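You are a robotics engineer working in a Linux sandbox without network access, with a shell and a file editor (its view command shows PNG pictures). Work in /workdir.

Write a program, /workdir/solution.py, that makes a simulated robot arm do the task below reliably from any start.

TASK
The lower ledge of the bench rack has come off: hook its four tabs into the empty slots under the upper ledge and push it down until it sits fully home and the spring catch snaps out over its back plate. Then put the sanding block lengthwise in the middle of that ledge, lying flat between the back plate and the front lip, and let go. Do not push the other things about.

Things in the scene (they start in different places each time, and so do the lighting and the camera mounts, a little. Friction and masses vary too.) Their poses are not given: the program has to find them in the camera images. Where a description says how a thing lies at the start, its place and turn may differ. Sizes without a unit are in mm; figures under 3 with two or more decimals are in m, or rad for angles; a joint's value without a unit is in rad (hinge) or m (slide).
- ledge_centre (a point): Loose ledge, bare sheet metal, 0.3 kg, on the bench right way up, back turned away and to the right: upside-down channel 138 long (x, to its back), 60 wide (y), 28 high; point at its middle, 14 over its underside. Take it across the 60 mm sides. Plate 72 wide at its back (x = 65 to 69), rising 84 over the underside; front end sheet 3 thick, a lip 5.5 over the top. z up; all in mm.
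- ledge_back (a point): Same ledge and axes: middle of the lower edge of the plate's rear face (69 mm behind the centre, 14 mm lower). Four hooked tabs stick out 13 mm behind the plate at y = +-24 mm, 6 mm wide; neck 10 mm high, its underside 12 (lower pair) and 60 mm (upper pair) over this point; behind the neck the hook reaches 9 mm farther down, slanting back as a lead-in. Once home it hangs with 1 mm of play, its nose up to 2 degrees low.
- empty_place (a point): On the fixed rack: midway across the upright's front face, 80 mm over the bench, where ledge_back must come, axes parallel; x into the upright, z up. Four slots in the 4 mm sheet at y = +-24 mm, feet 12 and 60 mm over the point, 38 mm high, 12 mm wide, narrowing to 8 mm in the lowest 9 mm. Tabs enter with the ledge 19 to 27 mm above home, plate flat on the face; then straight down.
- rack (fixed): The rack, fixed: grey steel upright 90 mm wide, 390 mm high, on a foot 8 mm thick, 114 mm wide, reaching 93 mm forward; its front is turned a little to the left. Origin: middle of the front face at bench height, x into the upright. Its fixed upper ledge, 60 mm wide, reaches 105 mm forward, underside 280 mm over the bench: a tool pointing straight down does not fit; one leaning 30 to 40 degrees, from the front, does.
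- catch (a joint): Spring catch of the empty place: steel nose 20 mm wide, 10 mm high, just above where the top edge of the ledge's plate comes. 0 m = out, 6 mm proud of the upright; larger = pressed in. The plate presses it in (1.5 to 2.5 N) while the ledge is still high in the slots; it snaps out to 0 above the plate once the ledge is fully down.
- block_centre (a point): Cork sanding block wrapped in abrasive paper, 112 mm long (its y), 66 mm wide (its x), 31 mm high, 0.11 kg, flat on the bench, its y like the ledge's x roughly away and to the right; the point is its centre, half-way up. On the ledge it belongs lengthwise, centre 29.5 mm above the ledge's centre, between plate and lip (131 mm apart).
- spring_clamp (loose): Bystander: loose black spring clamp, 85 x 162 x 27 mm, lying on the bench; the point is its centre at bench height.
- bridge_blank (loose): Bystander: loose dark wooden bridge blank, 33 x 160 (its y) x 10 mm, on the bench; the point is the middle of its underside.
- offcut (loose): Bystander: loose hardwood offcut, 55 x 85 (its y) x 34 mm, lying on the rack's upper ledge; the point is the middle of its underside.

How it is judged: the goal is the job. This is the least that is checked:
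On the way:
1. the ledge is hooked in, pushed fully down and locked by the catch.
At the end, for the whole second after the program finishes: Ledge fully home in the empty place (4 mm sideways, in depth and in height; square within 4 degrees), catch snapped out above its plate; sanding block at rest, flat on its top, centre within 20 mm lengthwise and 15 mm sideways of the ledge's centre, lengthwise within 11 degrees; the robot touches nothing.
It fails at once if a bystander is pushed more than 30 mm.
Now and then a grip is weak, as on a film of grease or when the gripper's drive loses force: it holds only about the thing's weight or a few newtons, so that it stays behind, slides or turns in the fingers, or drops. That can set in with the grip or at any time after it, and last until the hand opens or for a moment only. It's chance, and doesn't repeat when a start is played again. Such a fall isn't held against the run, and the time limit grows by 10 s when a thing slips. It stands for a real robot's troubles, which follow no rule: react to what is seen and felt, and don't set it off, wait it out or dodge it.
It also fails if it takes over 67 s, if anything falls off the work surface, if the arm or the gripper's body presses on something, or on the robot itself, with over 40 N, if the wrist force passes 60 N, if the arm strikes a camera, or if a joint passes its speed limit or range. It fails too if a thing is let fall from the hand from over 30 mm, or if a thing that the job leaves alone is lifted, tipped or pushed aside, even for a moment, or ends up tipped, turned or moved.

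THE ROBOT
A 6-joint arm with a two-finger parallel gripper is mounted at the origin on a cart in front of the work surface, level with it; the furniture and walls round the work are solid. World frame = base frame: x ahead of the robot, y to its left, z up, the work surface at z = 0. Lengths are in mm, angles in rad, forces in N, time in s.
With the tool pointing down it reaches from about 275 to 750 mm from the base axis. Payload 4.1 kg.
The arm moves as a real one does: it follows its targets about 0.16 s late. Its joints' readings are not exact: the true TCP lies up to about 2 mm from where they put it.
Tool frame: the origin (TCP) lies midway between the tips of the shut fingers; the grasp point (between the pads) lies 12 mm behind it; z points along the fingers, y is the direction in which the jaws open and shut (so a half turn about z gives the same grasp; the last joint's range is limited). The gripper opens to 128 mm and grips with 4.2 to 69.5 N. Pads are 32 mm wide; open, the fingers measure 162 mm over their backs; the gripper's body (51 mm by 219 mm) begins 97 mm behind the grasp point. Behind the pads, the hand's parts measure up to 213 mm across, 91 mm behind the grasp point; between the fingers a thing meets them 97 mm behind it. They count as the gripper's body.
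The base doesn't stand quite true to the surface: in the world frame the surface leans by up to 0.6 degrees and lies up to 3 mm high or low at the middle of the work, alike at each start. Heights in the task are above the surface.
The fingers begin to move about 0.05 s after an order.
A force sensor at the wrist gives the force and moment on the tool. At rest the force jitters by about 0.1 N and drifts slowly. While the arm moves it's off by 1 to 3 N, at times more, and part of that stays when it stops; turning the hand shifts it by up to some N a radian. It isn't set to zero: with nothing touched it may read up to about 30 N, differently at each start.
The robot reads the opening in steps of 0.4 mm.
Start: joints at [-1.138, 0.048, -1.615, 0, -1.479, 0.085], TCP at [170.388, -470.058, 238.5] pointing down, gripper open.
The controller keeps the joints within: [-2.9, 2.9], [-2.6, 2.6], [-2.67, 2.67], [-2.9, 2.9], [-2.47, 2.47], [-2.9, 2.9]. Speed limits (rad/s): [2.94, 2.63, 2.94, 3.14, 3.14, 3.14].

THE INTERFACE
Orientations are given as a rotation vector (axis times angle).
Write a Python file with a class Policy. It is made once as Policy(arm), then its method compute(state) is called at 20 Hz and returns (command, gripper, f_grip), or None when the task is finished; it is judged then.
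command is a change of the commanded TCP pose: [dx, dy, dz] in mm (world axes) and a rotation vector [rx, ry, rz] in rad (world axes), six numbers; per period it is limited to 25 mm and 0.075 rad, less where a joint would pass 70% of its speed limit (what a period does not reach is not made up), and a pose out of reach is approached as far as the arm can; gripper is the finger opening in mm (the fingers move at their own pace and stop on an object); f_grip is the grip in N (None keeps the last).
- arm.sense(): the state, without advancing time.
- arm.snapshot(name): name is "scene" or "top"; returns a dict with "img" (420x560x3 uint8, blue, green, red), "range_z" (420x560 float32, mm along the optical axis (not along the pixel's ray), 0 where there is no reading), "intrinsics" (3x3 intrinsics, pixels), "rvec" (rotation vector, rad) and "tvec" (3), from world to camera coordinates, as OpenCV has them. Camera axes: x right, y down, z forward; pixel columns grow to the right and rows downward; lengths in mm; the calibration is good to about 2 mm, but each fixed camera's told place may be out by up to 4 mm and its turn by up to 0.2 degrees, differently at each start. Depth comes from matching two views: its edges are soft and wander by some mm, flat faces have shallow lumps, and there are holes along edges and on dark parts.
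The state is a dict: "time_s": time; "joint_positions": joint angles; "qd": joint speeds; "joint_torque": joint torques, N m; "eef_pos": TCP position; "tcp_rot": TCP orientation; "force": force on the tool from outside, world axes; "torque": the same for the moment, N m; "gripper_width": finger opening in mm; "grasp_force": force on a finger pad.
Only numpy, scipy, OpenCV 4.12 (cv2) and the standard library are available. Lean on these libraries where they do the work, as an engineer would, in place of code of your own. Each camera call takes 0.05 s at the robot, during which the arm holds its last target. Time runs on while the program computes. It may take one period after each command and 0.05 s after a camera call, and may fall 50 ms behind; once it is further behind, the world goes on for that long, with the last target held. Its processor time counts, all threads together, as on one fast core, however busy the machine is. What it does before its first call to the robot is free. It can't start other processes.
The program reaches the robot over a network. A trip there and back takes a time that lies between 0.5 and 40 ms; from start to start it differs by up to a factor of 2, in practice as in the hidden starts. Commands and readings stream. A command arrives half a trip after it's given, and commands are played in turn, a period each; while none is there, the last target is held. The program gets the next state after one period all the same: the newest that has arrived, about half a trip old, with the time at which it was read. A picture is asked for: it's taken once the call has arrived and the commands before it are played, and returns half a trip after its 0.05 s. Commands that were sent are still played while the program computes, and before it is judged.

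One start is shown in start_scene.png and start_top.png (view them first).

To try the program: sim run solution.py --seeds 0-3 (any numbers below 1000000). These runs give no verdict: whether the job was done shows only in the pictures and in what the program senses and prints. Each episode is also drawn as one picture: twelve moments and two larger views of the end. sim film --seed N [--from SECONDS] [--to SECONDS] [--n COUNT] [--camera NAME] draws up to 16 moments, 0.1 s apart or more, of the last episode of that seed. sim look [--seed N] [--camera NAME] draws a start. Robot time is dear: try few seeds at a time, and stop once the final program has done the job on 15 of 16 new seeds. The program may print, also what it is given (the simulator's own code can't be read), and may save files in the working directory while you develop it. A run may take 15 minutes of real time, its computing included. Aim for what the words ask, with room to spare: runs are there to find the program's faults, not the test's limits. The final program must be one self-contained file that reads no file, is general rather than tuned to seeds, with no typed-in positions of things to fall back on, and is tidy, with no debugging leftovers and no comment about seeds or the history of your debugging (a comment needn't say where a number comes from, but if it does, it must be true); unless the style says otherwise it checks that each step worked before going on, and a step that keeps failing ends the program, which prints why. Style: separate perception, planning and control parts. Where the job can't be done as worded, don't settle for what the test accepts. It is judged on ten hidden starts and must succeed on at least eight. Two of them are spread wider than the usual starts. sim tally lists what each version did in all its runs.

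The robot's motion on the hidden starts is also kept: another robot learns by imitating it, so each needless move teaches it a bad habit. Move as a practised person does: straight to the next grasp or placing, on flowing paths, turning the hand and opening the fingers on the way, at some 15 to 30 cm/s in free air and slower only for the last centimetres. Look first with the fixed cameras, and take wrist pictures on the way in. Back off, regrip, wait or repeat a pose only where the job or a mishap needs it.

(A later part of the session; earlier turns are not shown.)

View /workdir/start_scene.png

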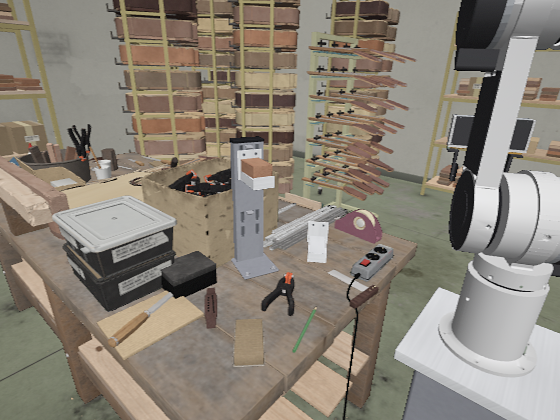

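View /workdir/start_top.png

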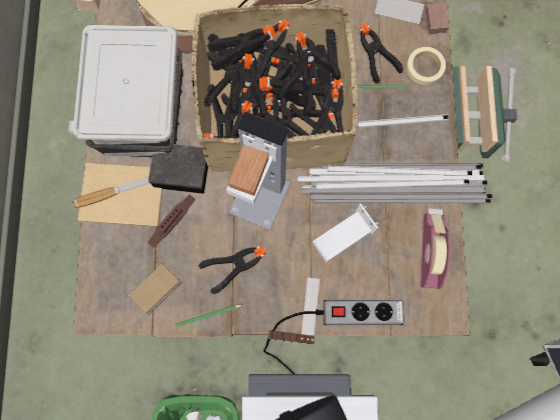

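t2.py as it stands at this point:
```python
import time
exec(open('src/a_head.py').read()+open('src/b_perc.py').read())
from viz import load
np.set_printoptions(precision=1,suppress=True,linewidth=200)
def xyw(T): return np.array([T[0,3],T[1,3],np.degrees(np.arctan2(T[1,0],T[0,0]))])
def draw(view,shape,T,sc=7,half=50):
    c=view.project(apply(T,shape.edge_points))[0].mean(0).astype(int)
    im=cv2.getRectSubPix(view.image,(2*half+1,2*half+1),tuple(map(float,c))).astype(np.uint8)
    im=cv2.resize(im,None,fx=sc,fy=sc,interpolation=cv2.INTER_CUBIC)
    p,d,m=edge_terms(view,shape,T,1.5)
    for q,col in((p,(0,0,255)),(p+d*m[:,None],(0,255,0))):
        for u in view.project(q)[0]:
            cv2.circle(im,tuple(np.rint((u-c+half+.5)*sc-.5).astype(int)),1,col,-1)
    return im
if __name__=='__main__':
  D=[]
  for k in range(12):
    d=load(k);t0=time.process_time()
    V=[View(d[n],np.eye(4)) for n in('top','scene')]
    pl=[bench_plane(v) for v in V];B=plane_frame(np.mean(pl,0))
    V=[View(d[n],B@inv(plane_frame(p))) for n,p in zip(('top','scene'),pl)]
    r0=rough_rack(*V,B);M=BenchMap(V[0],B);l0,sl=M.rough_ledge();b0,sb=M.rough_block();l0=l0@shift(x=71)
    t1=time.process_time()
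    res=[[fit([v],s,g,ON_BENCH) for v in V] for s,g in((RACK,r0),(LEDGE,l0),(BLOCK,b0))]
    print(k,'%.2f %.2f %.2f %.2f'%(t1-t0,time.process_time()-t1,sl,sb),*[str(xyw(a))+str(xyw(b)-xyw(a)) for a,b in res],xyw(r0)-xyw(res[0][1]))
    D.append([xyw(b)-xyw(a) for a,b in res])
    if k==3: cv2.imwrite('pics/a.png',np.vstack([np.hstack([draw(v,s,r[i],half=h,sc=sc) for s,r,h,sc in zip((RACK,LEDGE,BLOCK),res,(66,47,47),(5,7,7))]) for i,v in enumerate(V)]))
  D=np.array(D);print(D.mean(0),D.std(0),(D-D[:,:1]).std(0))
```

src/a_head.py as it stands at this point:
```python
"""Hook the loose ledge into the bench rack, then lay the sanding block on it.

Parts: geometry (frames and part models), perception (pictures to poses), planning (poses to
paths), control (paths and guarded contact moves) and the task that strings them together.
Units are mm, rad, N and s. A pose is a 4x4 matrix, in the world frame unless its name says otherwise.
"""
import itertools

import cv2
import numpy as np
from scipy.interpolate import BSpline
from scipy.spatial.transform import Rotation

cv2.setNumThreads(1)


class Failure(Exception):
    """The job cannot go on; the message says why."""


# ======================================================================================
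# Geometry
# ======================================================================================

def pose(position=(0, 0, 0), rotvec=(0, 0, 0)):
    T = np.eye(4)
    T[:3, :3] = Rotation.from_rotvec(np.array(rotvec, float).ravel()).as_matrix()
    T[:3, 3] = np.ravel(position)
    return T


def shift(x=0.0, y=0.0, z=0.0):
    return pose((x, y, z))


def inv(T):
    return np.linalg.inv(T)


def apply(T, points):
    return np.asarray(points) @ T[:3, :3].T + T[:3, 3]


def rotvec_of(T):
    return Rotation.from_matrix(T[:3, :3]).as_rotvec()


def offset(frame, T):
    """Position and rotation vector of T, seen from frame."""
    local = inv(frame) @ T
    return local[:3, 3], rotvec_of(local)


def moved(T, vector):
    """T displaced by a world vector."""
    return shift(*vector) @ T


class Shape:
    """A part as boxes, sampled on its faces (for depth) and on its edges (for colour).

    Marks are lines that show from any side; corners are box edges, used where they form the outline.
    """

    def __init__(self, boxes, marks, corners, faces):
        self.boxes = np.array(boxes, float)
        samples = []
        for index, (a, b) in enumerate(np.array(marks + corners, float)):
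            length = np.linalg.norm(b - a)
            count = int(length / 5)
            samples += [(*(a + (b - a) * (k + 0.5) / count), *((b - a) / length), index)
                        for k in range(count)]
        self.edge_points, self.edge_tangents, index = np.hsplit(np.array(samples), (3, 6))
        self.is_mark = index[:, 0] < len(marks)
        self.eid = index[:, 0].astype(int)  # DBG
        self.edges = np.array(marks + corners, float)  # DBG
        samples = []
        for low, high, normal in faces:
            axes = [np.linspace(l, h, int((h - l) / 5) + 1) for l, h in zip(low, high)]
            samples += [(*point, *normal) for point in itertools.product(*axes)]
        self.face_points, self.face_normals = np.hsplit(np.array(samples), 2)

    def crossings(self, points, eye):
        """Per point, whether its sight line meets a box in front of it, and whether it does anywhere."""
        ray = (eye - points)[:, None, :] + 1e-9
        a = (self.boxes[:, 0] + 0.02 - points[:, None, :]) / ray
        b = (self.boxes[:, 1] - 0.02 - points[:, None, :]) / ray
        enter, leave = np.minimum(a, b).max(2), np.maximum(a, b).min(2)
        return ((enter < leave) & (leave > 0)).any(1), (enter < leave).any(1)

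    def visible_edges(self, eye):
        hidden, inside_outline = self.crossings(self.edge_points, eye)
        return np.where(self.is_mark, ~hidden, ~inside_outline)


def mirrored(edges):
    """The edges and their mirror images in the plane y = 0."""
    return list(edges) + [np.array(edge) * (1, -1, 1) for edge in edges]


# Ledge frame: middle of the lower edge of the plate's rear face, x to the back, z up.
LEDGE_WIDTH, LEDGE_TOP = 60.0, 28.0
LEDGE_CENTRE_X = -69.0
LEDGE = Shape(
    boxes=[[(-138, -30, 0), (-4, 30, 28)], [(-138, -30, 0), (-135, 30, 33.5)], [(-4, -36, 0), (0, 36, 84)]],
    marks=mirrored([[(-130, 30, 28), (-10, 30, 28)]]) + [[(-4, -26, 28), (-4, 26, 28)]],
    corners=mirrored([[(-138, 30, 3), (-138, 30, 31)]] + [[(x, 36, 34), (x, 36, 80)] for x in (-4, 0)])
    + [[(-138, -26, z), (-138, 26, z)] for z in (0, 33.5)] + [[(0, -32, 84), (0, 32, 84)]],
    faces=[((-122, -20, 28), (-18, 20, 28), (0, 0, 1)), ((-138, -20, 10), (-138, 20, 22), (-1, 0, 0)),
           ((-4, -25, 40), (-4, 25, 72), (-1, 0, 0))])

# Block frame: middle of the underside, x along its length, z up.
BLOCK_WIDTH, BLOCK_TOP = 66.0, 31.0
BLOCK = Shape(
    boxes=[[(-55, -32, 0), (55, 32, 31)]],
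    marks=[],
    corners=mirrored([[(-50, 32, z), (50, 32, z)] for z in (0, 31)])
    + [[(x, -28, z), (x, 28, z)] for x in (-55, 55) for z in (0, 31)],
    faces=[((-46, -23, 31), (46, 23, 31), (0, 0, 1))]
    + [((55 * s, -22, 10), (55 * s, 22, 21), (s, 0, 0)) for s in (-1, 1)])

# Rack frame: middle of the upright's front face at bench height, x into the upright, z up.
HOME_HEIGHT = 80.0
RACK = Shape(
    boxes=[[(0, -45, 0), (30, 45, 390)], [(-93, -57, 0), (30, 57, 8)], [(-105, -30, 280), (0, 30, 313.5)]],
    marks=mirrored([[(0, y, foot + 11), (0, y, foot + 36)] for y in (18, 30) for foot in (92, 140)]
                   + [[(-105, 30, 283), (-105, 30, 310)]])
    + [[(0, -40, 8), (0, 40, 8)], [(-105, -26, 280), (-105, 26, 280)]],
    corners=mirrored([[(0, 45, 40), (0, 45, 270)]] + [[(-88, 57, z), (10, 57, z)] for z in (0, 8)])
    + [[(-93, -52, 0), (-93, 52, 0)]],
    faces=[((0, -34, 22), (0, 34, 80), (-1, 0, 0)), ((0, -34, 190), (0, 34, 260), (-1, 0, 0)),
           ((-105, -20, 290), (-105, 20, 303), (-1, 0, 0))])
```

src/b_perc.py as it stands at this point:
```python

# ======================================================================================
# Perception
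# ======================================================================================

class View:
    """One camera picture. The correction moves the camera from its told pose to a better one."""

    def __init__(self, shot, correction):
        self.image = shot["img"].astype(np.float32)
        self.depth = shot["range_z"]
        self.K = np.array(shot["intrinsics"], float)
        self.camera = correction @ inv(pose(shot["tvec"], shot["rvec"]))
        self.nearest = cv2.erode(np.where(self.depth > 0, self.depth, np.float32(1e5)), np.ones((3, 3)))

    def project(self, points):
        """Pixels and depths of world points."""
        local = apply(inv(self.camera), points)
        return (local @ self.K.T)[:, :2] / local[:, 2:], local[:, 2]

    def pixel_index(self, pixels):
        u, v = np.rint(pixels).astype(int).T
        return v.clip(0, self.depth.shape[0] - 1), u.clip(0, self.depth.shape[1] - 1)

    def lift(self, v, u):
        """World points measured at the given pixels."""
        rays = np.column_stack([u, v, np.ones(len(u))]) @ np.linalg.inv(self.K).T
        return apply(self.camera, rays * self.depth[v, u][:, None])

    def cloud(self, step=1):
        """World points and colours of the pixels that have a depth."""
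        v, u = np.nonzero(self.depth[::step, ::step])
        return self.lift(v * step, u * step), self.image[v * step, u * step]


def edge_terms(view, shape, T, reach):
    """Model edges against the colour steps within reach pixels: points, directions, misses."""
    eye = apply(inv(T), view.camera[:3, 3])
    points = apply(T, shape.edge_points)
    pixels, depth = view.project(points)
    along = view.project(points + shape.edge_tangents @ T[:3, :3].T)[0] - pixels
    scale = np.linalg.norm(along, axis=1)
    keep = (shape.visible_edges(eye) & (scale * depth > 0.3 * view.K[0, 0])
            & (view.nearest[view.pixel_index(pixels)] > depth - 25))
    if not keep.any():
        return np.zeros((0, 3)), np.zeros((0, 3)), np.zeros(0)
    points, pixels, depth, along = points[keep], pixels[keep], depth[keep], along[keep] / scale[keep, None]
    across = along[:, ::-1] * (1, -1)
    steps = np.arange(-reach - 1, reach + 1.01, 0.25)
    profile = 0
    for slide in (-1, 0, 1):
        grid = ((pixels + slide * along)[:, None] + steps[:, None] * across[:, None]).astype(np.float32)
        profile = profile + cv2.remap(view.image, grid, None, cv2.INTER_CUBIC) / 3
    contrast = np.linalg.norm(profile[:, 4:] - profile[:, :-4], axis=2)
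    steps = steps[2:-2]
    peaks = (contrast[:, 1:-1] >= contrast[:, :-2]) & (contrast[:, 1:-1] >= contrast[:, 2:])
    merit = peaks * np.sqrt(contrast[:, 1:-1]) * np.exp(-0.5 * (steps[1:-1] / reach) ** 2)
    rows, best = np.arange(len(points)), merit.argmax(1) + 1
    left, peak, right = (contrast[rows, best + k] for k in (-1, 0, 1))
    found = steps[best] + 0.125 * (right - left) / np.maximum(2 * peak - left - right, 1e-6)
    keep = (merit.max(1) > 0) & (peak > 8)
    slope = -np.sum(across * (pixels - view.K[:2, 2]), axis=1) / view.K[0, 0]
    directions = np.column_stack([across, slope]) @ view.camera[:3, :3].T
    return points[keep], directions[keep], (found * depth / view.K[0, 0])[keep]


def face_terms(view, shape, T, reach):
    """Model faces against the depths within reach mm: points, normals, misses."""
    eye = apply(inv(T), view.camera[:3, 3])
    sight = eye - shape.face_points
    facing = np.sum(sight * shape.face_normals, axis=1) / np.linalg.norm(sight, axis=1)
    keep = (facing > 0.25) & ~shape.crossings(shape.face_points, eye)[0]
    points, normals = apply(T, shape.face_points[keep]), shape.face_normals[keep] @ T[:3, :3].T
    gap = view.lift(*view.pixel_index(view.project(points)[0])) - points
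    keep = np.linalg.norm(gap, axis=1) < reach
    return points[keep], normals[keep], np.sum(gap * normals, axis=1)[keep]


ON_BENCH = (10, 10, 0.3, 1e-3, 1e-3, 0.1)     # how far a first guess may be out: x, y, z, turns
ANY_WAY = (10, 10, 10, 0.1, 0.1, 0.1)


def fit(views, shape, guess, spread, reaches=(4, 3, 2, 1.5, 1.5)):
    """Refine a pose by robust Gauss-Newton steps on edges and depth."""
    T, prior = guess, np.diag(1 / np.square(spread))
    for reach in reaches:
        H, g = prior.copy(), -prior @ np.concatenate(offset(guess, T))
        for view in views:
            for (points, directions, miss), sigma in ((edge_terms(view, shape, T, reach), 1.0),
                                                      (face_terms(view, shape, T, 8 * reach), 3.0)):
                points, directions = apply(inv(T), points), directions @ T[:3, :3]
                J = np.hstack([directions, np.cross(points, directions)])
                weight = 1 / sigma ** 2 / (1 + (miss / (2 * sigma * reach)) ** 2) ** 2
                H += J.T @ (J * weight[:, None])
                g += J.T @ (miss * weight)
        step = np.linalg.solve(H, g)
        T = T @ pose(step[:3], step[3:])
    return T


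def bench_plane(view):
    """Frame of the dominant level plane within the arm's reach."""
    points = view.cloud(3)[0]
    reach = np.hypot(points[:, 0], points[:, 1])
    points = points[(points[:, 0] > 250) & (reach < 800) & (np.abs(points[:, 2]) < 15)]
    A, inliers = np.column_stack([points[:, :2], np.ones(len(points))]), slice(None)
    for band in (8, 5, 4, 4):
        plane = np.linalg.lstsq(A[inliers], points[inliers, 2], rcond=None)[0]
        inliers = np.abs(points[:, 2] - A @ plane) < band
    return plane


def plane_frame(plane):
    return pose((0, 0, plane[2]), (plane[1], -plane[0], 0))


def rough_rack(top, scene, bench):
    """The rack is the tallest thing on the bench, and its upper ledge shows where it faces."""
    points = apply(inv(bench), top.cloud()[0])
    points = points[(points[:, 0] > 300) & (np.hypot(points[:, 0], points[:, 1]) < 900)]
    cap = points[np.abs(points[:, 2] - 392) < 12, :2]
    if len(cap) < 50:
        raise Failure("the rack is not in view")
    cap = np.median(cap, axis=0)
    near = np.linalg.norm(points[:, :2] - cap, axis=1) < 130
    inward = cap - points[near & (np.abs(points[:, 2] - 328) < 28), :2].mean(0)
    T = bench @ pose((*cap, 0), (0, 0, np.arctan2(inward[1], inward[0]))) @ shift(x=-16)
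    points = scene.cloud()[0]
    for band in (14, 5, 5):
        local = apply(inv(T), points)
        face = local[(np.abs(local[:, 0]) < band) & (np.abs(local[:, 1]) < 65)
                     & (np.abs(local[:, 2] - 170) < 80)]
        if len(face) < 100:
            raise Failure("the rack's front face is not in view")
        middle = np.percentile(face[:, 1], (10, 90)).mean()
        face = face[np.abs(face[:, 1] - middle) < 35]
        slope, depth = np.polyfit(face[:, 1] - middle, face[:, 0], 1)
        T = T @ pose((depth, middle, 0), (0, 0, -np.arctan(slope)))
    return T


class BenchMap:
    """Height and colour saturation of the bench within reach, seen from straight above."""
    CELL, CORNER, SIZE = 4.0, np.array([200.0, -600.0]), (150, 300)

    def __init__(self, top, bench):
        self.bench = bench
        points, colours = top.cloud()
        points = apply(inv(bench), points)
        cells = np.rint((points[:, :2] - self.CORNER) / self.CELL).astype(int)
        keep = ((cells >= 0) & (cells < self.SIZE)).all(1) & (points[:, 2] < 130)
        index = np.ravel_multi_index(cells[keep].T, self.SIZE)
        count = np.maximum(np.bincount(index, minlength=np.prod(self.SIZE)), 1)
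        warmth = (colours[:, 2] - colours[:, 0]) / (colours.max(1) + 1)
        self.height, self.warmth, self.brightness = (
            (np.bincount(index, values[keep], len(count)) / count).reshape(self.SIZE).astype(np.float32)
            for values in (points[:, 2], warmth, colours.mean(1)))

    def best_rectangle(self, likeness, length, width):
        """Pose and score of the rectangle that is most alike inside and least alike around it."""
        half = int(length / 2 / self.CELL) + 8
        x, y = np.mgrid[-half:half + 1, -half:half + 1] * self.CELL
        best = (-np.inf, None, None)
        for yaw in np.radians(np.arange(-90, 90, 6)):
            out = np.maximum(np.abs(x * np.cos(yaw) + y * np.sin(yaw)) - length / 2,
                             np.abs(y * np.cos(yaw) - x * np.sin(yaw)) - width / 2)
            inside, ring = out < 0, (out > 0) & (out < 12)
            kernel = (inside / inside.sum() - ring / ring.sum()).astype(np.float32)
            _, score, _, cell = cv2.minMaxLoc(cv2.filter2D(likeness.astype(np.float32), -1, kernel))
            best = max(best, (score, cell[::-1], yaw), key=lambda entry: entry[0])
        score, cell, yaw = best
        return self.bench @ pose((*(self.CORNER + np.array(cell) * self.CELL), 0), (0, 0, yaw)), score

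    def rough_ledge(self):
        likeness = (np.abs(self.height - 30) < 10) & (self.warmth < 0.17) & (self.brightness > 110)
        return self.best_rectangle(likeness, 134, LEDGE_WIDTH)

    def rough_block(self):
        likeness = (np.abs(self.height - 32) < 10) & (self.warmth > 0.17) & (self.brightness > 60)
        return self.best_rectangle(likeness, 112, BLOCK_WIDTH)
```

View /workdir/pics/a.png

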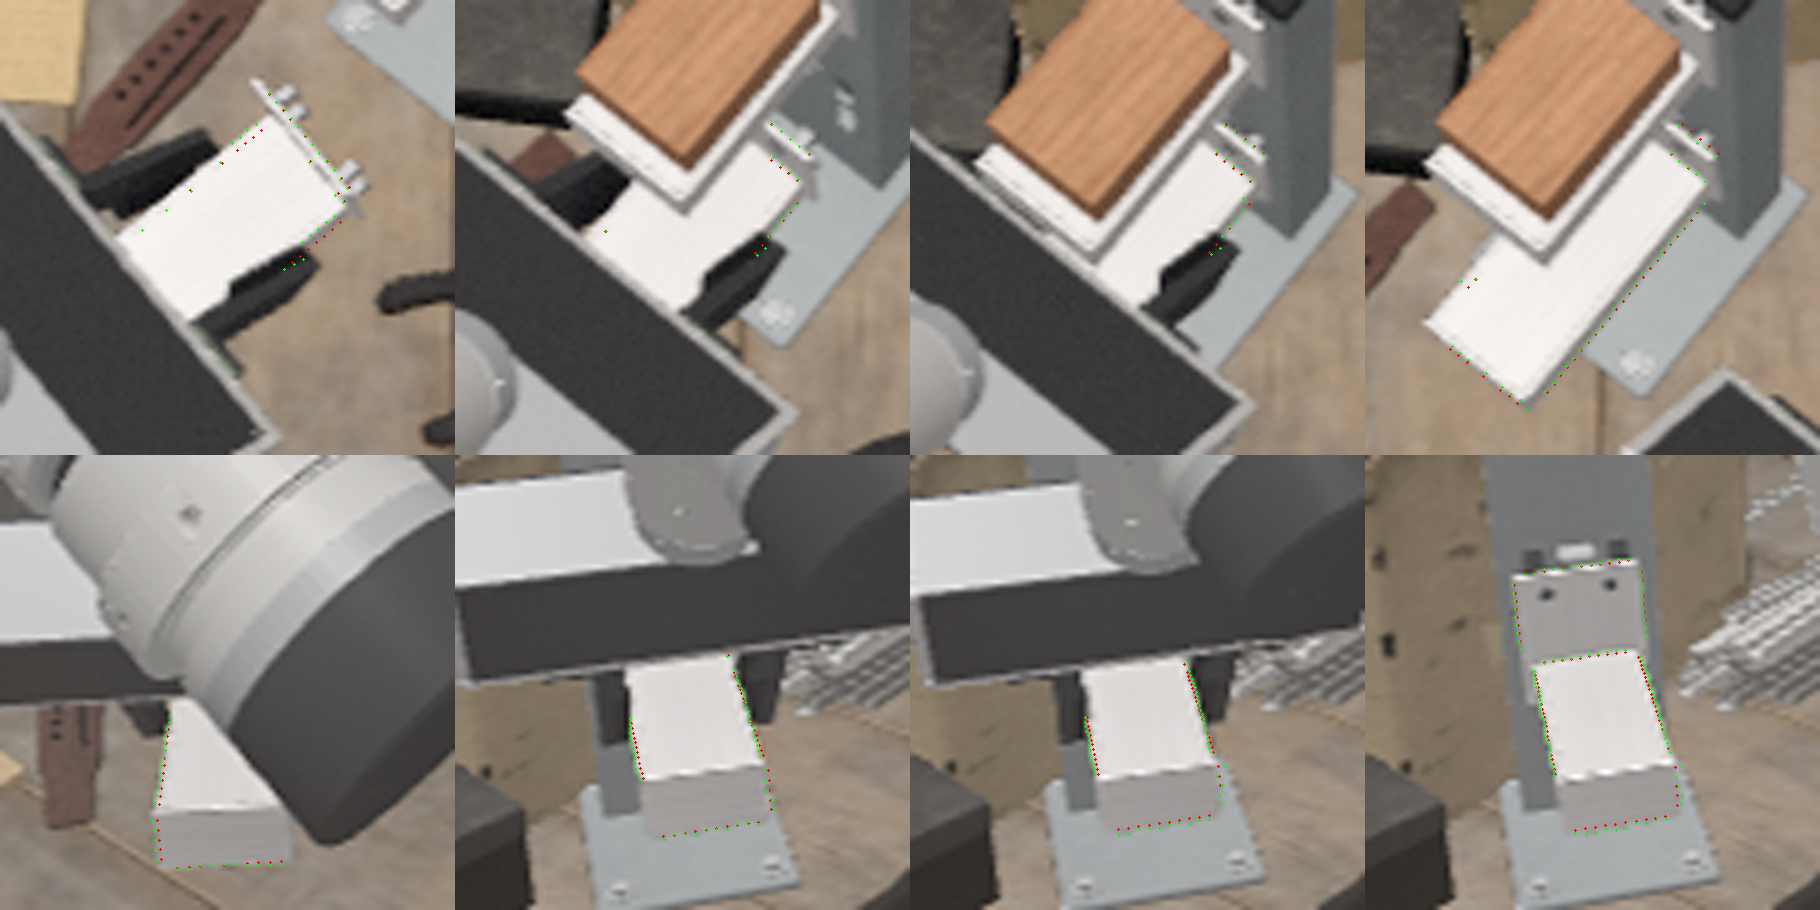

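```bash
cd /workdir; cat > t5.py <<'E'
from t2 import *
import pickle
np.set_printoptions(precision=2,suppress=True,linewidth=200)
log,S,I=pickle.load(open('exp.pkl','rb'));rack=I['rack'];G=I['G']
def rots(q,s4,s6):
    R1=pose(rotvec=(0,0,q[0]));R2=R1@pose(rotvec=(0,q[1],0));R3=R2@pose(rotvec=(0,-q[2],0));R4=R3@pose(rotvec=(0,0,s4*q[3]));R5=R4@pose(rotvec=(0,-q[4],0));R6=R5@pose(rotvec=(0,0,s6*q[5]))
    return [r[:3,:3] for r in(R1,R2,R3,R4,R5,R6)]
for s4 in(1,-1):
  for s6 in(1,-1):
    E=np.array([rots(l[0]['joint_positions'],s4,s6)[5].T@pose(rotvec=l[0]['tcp_rot'])[:3,:3] for l in log]);print(s4,s6,E.std(0).max(),E.mean(0).ravel())
    if E.std(0).max()<.01:
        A=np.vstack([np.column_stack([[0,0,1],R[0][:,0],R[0][:,1],R[1][:,2],R[2][:,0],R[2][:,2],R[3][:,1],R[4][:,2],R[4][:,0]]) for R in(rots(l[0]['joint_positions'],s4,s6) for l in log)]);b=np.concatenate([l[0]['eef_pos'] for l in log])
        c=np.linalg.lstsq(A,b,rcond=None)[0];print(c,np.abs(A@c-b).max())
for n in('standoff','in','down','open','end'):
    V=[View(S[n][c],C) for c,C in zip(('top','scene'),I['C'])]
    T=pose(S[n]['st']['eef_pos'],S[n]['st']['tcp_rot'])@inv(G) if n!='end' else rack@shift(z=80)
    f=lambda T:str(offset(rack,T)[0])+str(np.degrees(offset(rack,T)[1]))
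    print(n,f(T),'\n  both',f(fit(V,LEDGE,T,(8,5,8,.002,.1,.002))),'scene',f(fit(V[1:],LEDGE,T,(8,5,8,.002,.1,.002))),'tight',f(fit(V[1:],LEDGE,T,(8,5,8,.002,.002,.002))),'top',f(fit(V[:1],LEDGE,T,(8,5,8,.002,.002,.002))))
V=[View(S['start'][c],C) for c,C in zip(('top','scene'),I['C'])]
print(f(fit(V[1:],RACK,rack,ON_BENCH)),f(fit(V[:1],RACK,rack,ON_BENCH)))
E
python3 t5.py
```

```text
1 1 3.3041255102465e-16 [-1. -0.  0.  0. -1.  0.  0.  0.  1.]
[317.53   0.    17.42 364.32  -0.   482.67 -59.84 398.63   0.  ] 1.1368683772161603e-12
1 -1 0.4987335101718611 [ 0.57 -0.47 -0.    0.47  0.57 -0.    0.    0.    1.  ]
-1 1 0.3083300551639034 [-0.23 -0.64 -0.6   0.25 -0.69  0.59 -0.83 -0.1   0.36]
-1 -1 0.5314540685230835 [ 0.1   0.18  0.83 -0.18  0.74 -0.1  -0.83 -0.1   0.36]
standoff [-35.76  -0.02 101.99][-0.12 -0.    0.05] 
  both [-34.67  -1.3  101.99][-0.15 -0.59 -0.08] scene [-34.77  -1.23 102.1 ][-0.16 -0.62 -0.06] tight [-35.26  -1.27 101.32][-0.16 -0.06 -0.08] top [-37.13   3.81 101.58][-0.1  -0.03  0.01]
in [ -1.91   1.86 102.64][-0.03  0.04  0.1 ] 
  both [ -0.96   0.62 102.2 ][-0.04 -0.33 -0.  ] scene [ -1.27   0.63 101.73][-0.04 -0.09  0.  ] tight [ -1.4    0.67 101.59][-0.03  0.03 -0.  ] top [ -1.33   4.66 103.53][-0.03  0.03  0.09]
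down [-1.87  2.93 81.87][ 0.01 -0.05  0.16] 
  both [-0.02  1.59 83.11][-0.03 -2.07  0.06] scene [-0.23  1.5  82.76][-0.02 -1.96  0.05] tight [-1.8   1.49 80.26][-0.03 -0.21  0.02] top [-1.74  6.   82.58][ 0.01 -0.06  0.15]
open [-0.67  1.33 80.08][-0.02 -0.05 -0.01] 
  both [-0.48  0.61 82.28][-0.08 -1.71  0.07] scene [-1.28  0.31 82.16][-0.07 -1.6   0.01] tight [-2.4   0.26 80.08][-0.07 -0.17 -0.03] top [-1.32  5.44 80.75][-0.02 -0.08 -0.01]
end [ 0. -0. 80.][ 0. -0. -0.] 
  both [ 0.11  0.34 82.07][-0.15 -1.99  0.08] scene [-0.7   0.14 81.87][-0.17 -1.74  0.13] tight [-1.41  0.11 80.48][-0.15 -0.37  0.11] top [ 0.55  4.96 80.16][-0.02 -0.17  0.02]
[-0.9  -0.1  -0.03][-0.04  0.08  0.13] [ 1.54  6.74 -0.04][0.   0.08 0.23]
```

```bash
cd /workdir; cat > t6.py <<'E'
from t2 import *
import pickle
np.set_printoptions(precision=2,suppress=True,linewidth=200)
log,S,I=pickle.load(open('exp.pkl','rb'));rack=I['rack'];G=I['G']
V=[View(S['start'][c],C) for c,C in zip(('top','scene'),I['C'])]
print(I['C']);print(xyw(I['L']),[xyw(fit([v],LEDGE,I['L'],ON_BENCH)) for v in V],xyw(rack),[xyw(fit([v],RACK,rack,ON_BENCH)) for v in V])
d=load(0);print(d['top']['tvec'],S['start']['top']['tvec'],d['scene']['tvec'],S['start']['scene']['tvec'])
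ims=[]
for n in('start','end'):
    v=View(S[n]['scene'],I['C'][1])
    z,y=np.mgrid[200:60:-.2,50:-50:-.2];P=apply(rack,np.c_[0*y.ravel(),y.ravel(),z.ravel()])
    im=cv2.remap(v.image,v.project(P)[0].reshape(*y.shape,2).astype(np.float32),None,cv2.INTER_CUBIC).clip(0,255).astype(np.uint8)
    for zz in(80,92,130,140,164,178):cv2.line(im,(0,(200-zz)*5),(500,(200-zz)*5),(0,0,255))
    ims.append(im)
cv2.imwrite('pics/a.png',np.hstack(ims))
E
python3 t6.py
```

View /workdir/pics/a.png

```text
[array([[ 1.  , -0.  ,  0.  , -1.08],
       [ 0.  ,  1.  , -0.  ,  0.29],
       [-0.  ,  0.  ,  1.  , -0.45],
       [ 0.  ,  0.  ,  0.  ,  1.  ]]), array([[ 1.  ,  0.  , -0.  ,  1.08],
       [-0.  ,  1.  ,  0.  , -0.29],
       [ 0.  , -0.  ,  1.  ,  0.45],
       [ 0.  ,  0.  ,  0.  ,  1.  ]])]
[530.04 251.95 -49.21] [array([529.58, 251.53, -51.18]), array([525.86, 248.59, -50.99])] [637.02 148.36 -39.17] [array([642.47, 152.61, -38.94]), array([636.26, 148.85, -39.04])]
[ 102.56  584.25 1382.45] [ 102.56  584.25 1382.45] [467.86 263.07 768.54] [467.86 263.07 768.54]
```

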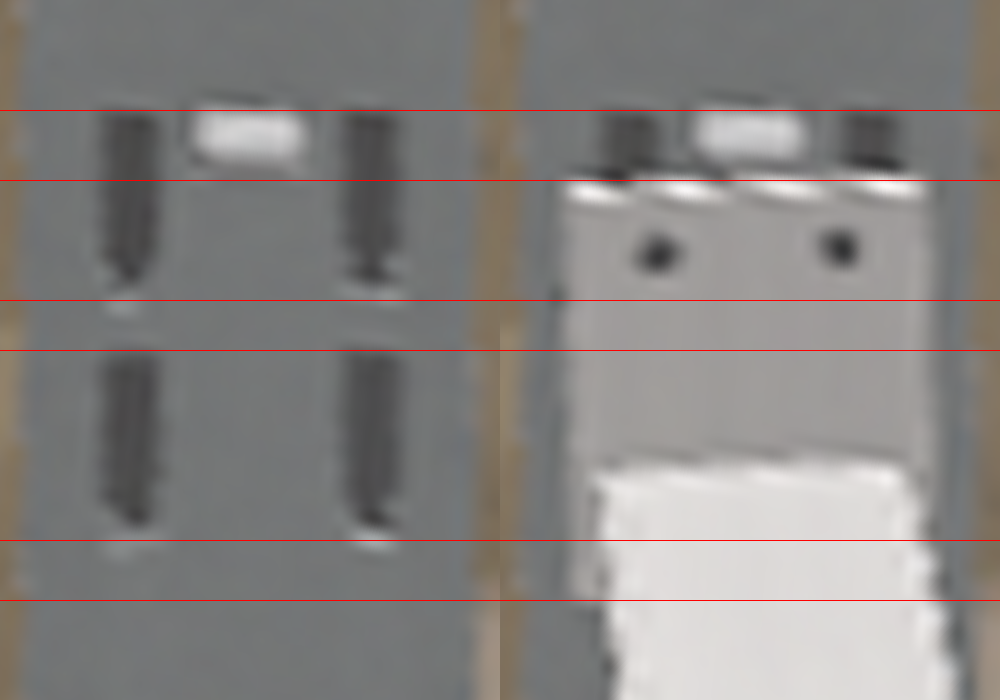

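```bash
cd /workdir; cat > t7.py <<'E'
from t2 import *
rng=np.random.default_rng(0)
sched=[(4,3,2,1.5,1.5),(5,5,4,4,3,3,2,2,1.5,1.5),(4,4,4,3,3,2,2,1.5)]
bad=np.zeros((len(sched),3,2));N=0
for k in range(12):
    d=load(k)
    V=[View(d[n],np.eye(4)) for n in('top','scene')]
    pl=[bench_plane(v) for v in V];B=plane_frame(np.mean(pl,0))
    V=[View(d[n],B@inv(plane_frame(p))) for n,p in zip(('top','scene'),pl)]
    r0=rough_rack(*V,B);M=BenchMap(V[0],B);l0,sl=M.rough_ledge();b0,sb=M.rough_block();l0=l0@shift(x=71)
    for j,(s,g,c) in enumerate(((RACK,r0,-20),(LEDGE,l0,-69),(BLOCK,b0,0))):
      for i,v in enumerate(V):
        ref=fit([v],s,g,ON_BENCH,sched[1])
        for t in range(8):
            p=ref@pose((c+rng.uniform(-7,7),rng.uniform(-7,7),0),(0,0,rng.uniform(-.06,.06)))@shift(-c)
            for a,sc in enumerate(sched):
                o,r=offset(ref,fit([v],s,p,ON_BENCH,sc));bad[a,j,i]+=(np.linalg.norm(o)>1.2 or abs(r[2])>.012)
print(bad.reshape(len(sched),-1)/96*100)
E
python3 t7.py
```

```text
[[ 5.2  4.2  4.2  0.  13.5  2.1]
 [ 4.2  7.3  4.2  0.   0.   0. ]
 [ 5.2  2.1  4.2  0.   0.   0. ]]
```

```bash
cd /workdir; python3 - <<'E'
s=open('src/a_head.py').read()
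a=s.index('    Marks are lines');b=s.index('        samples = []\n        for low')
s=s[:a]+'''    A mark (two ends and the direction of its brighter side) shows from anywhere; a corner (two
    ends) is used only where it forms the outline; a face is two opposite corners and a normal.
    """

    def __init__(self, boxes, marks, corners, faces):
        self.boxes = np.array(boxes, float)
        samples = []
        for a, b, bright in np.array(marks + [[a, b, (0, 0, 0)] for a, b in corners], float):
            length = np.linalg.norm(b - a)
            count = int(length / 5)
            samples += [(*(a + (b - a) * (k + 0.5) / count), *((b - a) / length), *bright)
                        for k in range(count)]
        self.edge_points, self.edge_tangents, self.edge_bright = np.hsplit(np.array(samples), 3)
'''+s[b:]
s=s.replace("np.where(self.is_mark,","np.where(self.edge_bright.any(1),")
s=s.replace("marks=mirrored([[(-130, 30, 28), (-10, 30, 28)]]) + [[(-4, -26, 28), (-4, 26, 28)]],","marks=mirrored([[(-130, 30, 28), (-10, 30, 28), (0, -1, 0)]]) + [[(-4, -26, 28), (-4, 26, 28), (-1, 0, 0)]],")
a=s.index("    marks=mirrored([[(0, y, foot");b=s.index("    faces=[((0, -34, 22)")
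s=s[:a]+'''    marks=mirrored([[(0, y, foot + 11), (0, y, foot + 36), (0, y - 24, 0)]
                    for y in (18, 30) for foot in (92, 140)]),
    corners=mirrored([[(0, 45, 40), (0, 45, 270)]] + [[(-88, 57, z), (10, 57, z)] for z in (0, 8)]
                     + [[(-105, 30, 283), (-105, 30, 310)]])
    + [[(-93, -52, 0), (-93, 52, 0)], [(-105, -26, 280), (-105, 26, 280)]],
'''+s[b:]
s=s.replace("boxes=[[(0, -45, 0), (30, 45, 390)], [(-93, -57, 0), (30, 57, 8)], [(-105, -30, 280), (0, 30, 313.5)]]","boxes=[[(0, -45, 0), (30, 45, 390)], [(-93, -57, 0), (30, 57, 8)], [(-105, -30, 280), (0, 30, 313.5)]]")
open('src/a_head.py','w').write(s)
s=open('src/b_perc.py').read()
s=s.replace("""    contrast = np.linalg.norm(profile[:, 4:] - profile[:, :-4], axis=2)
""","""    step = profile[:, 4:] - profile[:, :-4]
    brighter = view.project(points + shape.edge_bright[keep] @ T[:3, :3].T)[0] - pixels
    wrong_way = step.sum(2) * np.sum(brighter * across, axis=1)[:, None] < -1e-6
    contrast = np.linalg.norm(step, axis=2) * ~wrong_way
""")
s=s.replace("reaches=(4, 3, 2, 1.5, 1.5)","reaches=(4, 4, 4, 3, 3, 2, 2, 1.5)").replace("(10, 10, 0.3, 1e-3, 1e-3, 0.1) ","(10, 10, 0.01, 1e-3, 1e-3, 0.1)")
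open('src/b_perc.py','w').write(s)
E
python3 t7.py; sed -i '/for nm,s,r in zip/,/np.median(m\[key==j\])/d' t3.py; python3 t3.py
```

```text
[[ 5.2  0.   4.2  0.  18.8  1. ]
 [ 4.2  0.   2.1  0.   0.   0. ]
 [ 5.2  0.   3.1  0.   1.   0. ]]
0 [643.9 152.2 -38.6][-8.1 -3.4 -0.1] [530.9 251.4 -51.2][-6.1 -2.6  0.1] [ 502.9 -147.1  -67. ][-8.7 -4.5 -0.8] [0.2 0.4] -0.0
1 [650.4 135.5 -31.7][-0.2  5.  -0.2] [442.3 361.5 -43.8][2.  4.4 0. ] [540.5 -84.5 -50.7][ 3.3  5.2 -0.7] [0.6 0.4] -0.0
2 [657.9 163.3 -23.9][ 3.3 -4.3 -0.5] [ 575.6 -150.5  -52.6][ 6.  -4.4  0. ] [443.5 303.1 -60. ][ 5.2 -4.7 -0.1] [ 0.1 -0.1] -0.0
3 [633.3 146.4 -25.5][-6.1  1.3 -0.2] [475.3 315.6 -54.4][-4.2  1.9  0.5] [ 488.  -137.1  -51.7][-2.1  2.1 -0.1] [0.3 0.6] 0.0
4 [650.5 127.1 -28.4][-0.1 -2.5 -0.9] [ 536.5 -155.1  -64.3][ 0.9 -0.9  0.4] [426.3 410.6 -49.5][-0.5 -3.6 -0.3] [ 0.1 -0.2] 0.0
5 [660.6 138.3 -31.5][ 1.6  1.6 -0.2] [522.1 227.4 -65.2][1.7 0.5 0.2] [ 522.4 -141.   -76.5][ 3.9 -1.5 -0.2] [ 0.7 -0. ] -0.0
6 [668.1 136.4 -37.5][8.9 4.4 1.4] [456.7 325.9 -49.9][6.4 2.  0.2] [534.7 -95.6 -48.6][7.9 0.4 2.1] [-0.1  0.3] -0.0
7 [658.8 155.4 -32.1][ 0.8 -2.7 -0.7] [498.7 285.8 -44.4][ 1.4 -0.6 -0.4] [ 517.1 -109.5  -47.9][ 2.1 -1.2  0.4] [-0.2  0.6] -0.0
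8 [664.5 112.5 -35.3][ 0.5 -1.  -0.7] [ 564.  -221.8  -57.5][ 1.7 -0.7  0.4] [480.3 287.  -61.8][ 3.  -0.6 -0.2] [ 0.6 -0.1] -0.0
9 [660.  143.9 -28.5][-6.1  1.  -1. ] [ 548.5 -124.8  -54.3][-3.8  1.5  0.6] [452.6 311.2 -69.5][-5.3  0.9 -0. ] [0.7 0.5] -0.0
10 [642.7 127.9 -25.8][-0.5  1.9  0. ] [ 545.2 -216.9  -67.8][4.2 0.6 0.3] [450.1 285.9 -62. ][3.2 0.8 0.2] [0.2 0.5] -0.0
11 [659.1 153.6 -24.9][-3.  -0.4 -0.8] [ 562.9 -115.   -44.8][-1.   0.1 -0. ] [416.  330.3 -55.2][-2.3  0.4  0.3] [ 0.1 -0.5] -0.0
[[-0.7  0.1 -0.3]
 [ 0.8  0.1  0.2]
 [ 0.8 -0.5  0. ]] [[4.4 2.9 0.6]
 [3.8 2.2 0.3]
 [4.5 2.7 0.7]] [[0.  0.  0. ]
 [1.6 1.2 0.7]
 [1.6 1.5 0.6]]
```

```bash
cd /workdir; cat > t8.py <<'E'
from t2 import *
ims=[]
for k in (8,6,4):
    d=load(k)
    V=[View(d[n],np.eye(4)) for n in('top','scene')]
    pl=[bench_plane(v) for v in V];B=plane_frame(np.mean(pl,0))
    V=[View(d[n],B@inv(plane_frame(p))) for n,p in zip(('top','scene'),pl)]
    r0=rough_rack(*V,B);print(xyw(r0),[xyw(fit(V[1:],RACK,r0,ON_BENCH,(4,4,4,3,3,2,2,1.5)[:n])) for n in range(1,9)])
    ims.append(np.vstack([draw(V[1],RACK,r0,half=60,sc=5),draw(V[1],RACK,fit(V[1:],RACK,r0,ON_BENCH),half=60,sc=5)]))
cv2.imwrite('pics/a.png',np.hstack(ims))
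E
python3 t8.py
```

View /workdir/pics/a.png

```text
[671.9 120.6 -37.5] [array([671.7, 119.5, -36.1]), array([671.1, 118.7, -33.9]), array([670.4, 117.8, -33.1]), array([669.6, 116.9, -33.1]), array([668. , 114.9, -33.9]), array([666.3, 113. , -35.1]), array([665.3, 111.9, -35.7]), array([665. , 111.5, -36. ])]
[675.6 139.4 -38.6] [array([676. , 138.4, -37.9]), array([675.9, 138. , -36.5]), array([675.5, 137.4, -35.5]), array([675.8, 138.3, -34.8]), array([676.4, 138.9, -34.7]), array([676.6, 139.8, -35. ]), array([677. , 140.3, -35.6]), array([677. , 140.7, -36.2])]
[652.3 128.4 -29.7] [array([651.3, 125. , -28.8]), array([650.8, 124.3, -28.7]), array([650.7, 124.1, -28.7]), array([650.6, 124.1, -28.7]), array([650.6, 124.1, -28.7]), array([650.5, 124.3, -28.8]), array([650.5, 124.3, -29. ]), array([650.4, 124.6, -29.3])]
```

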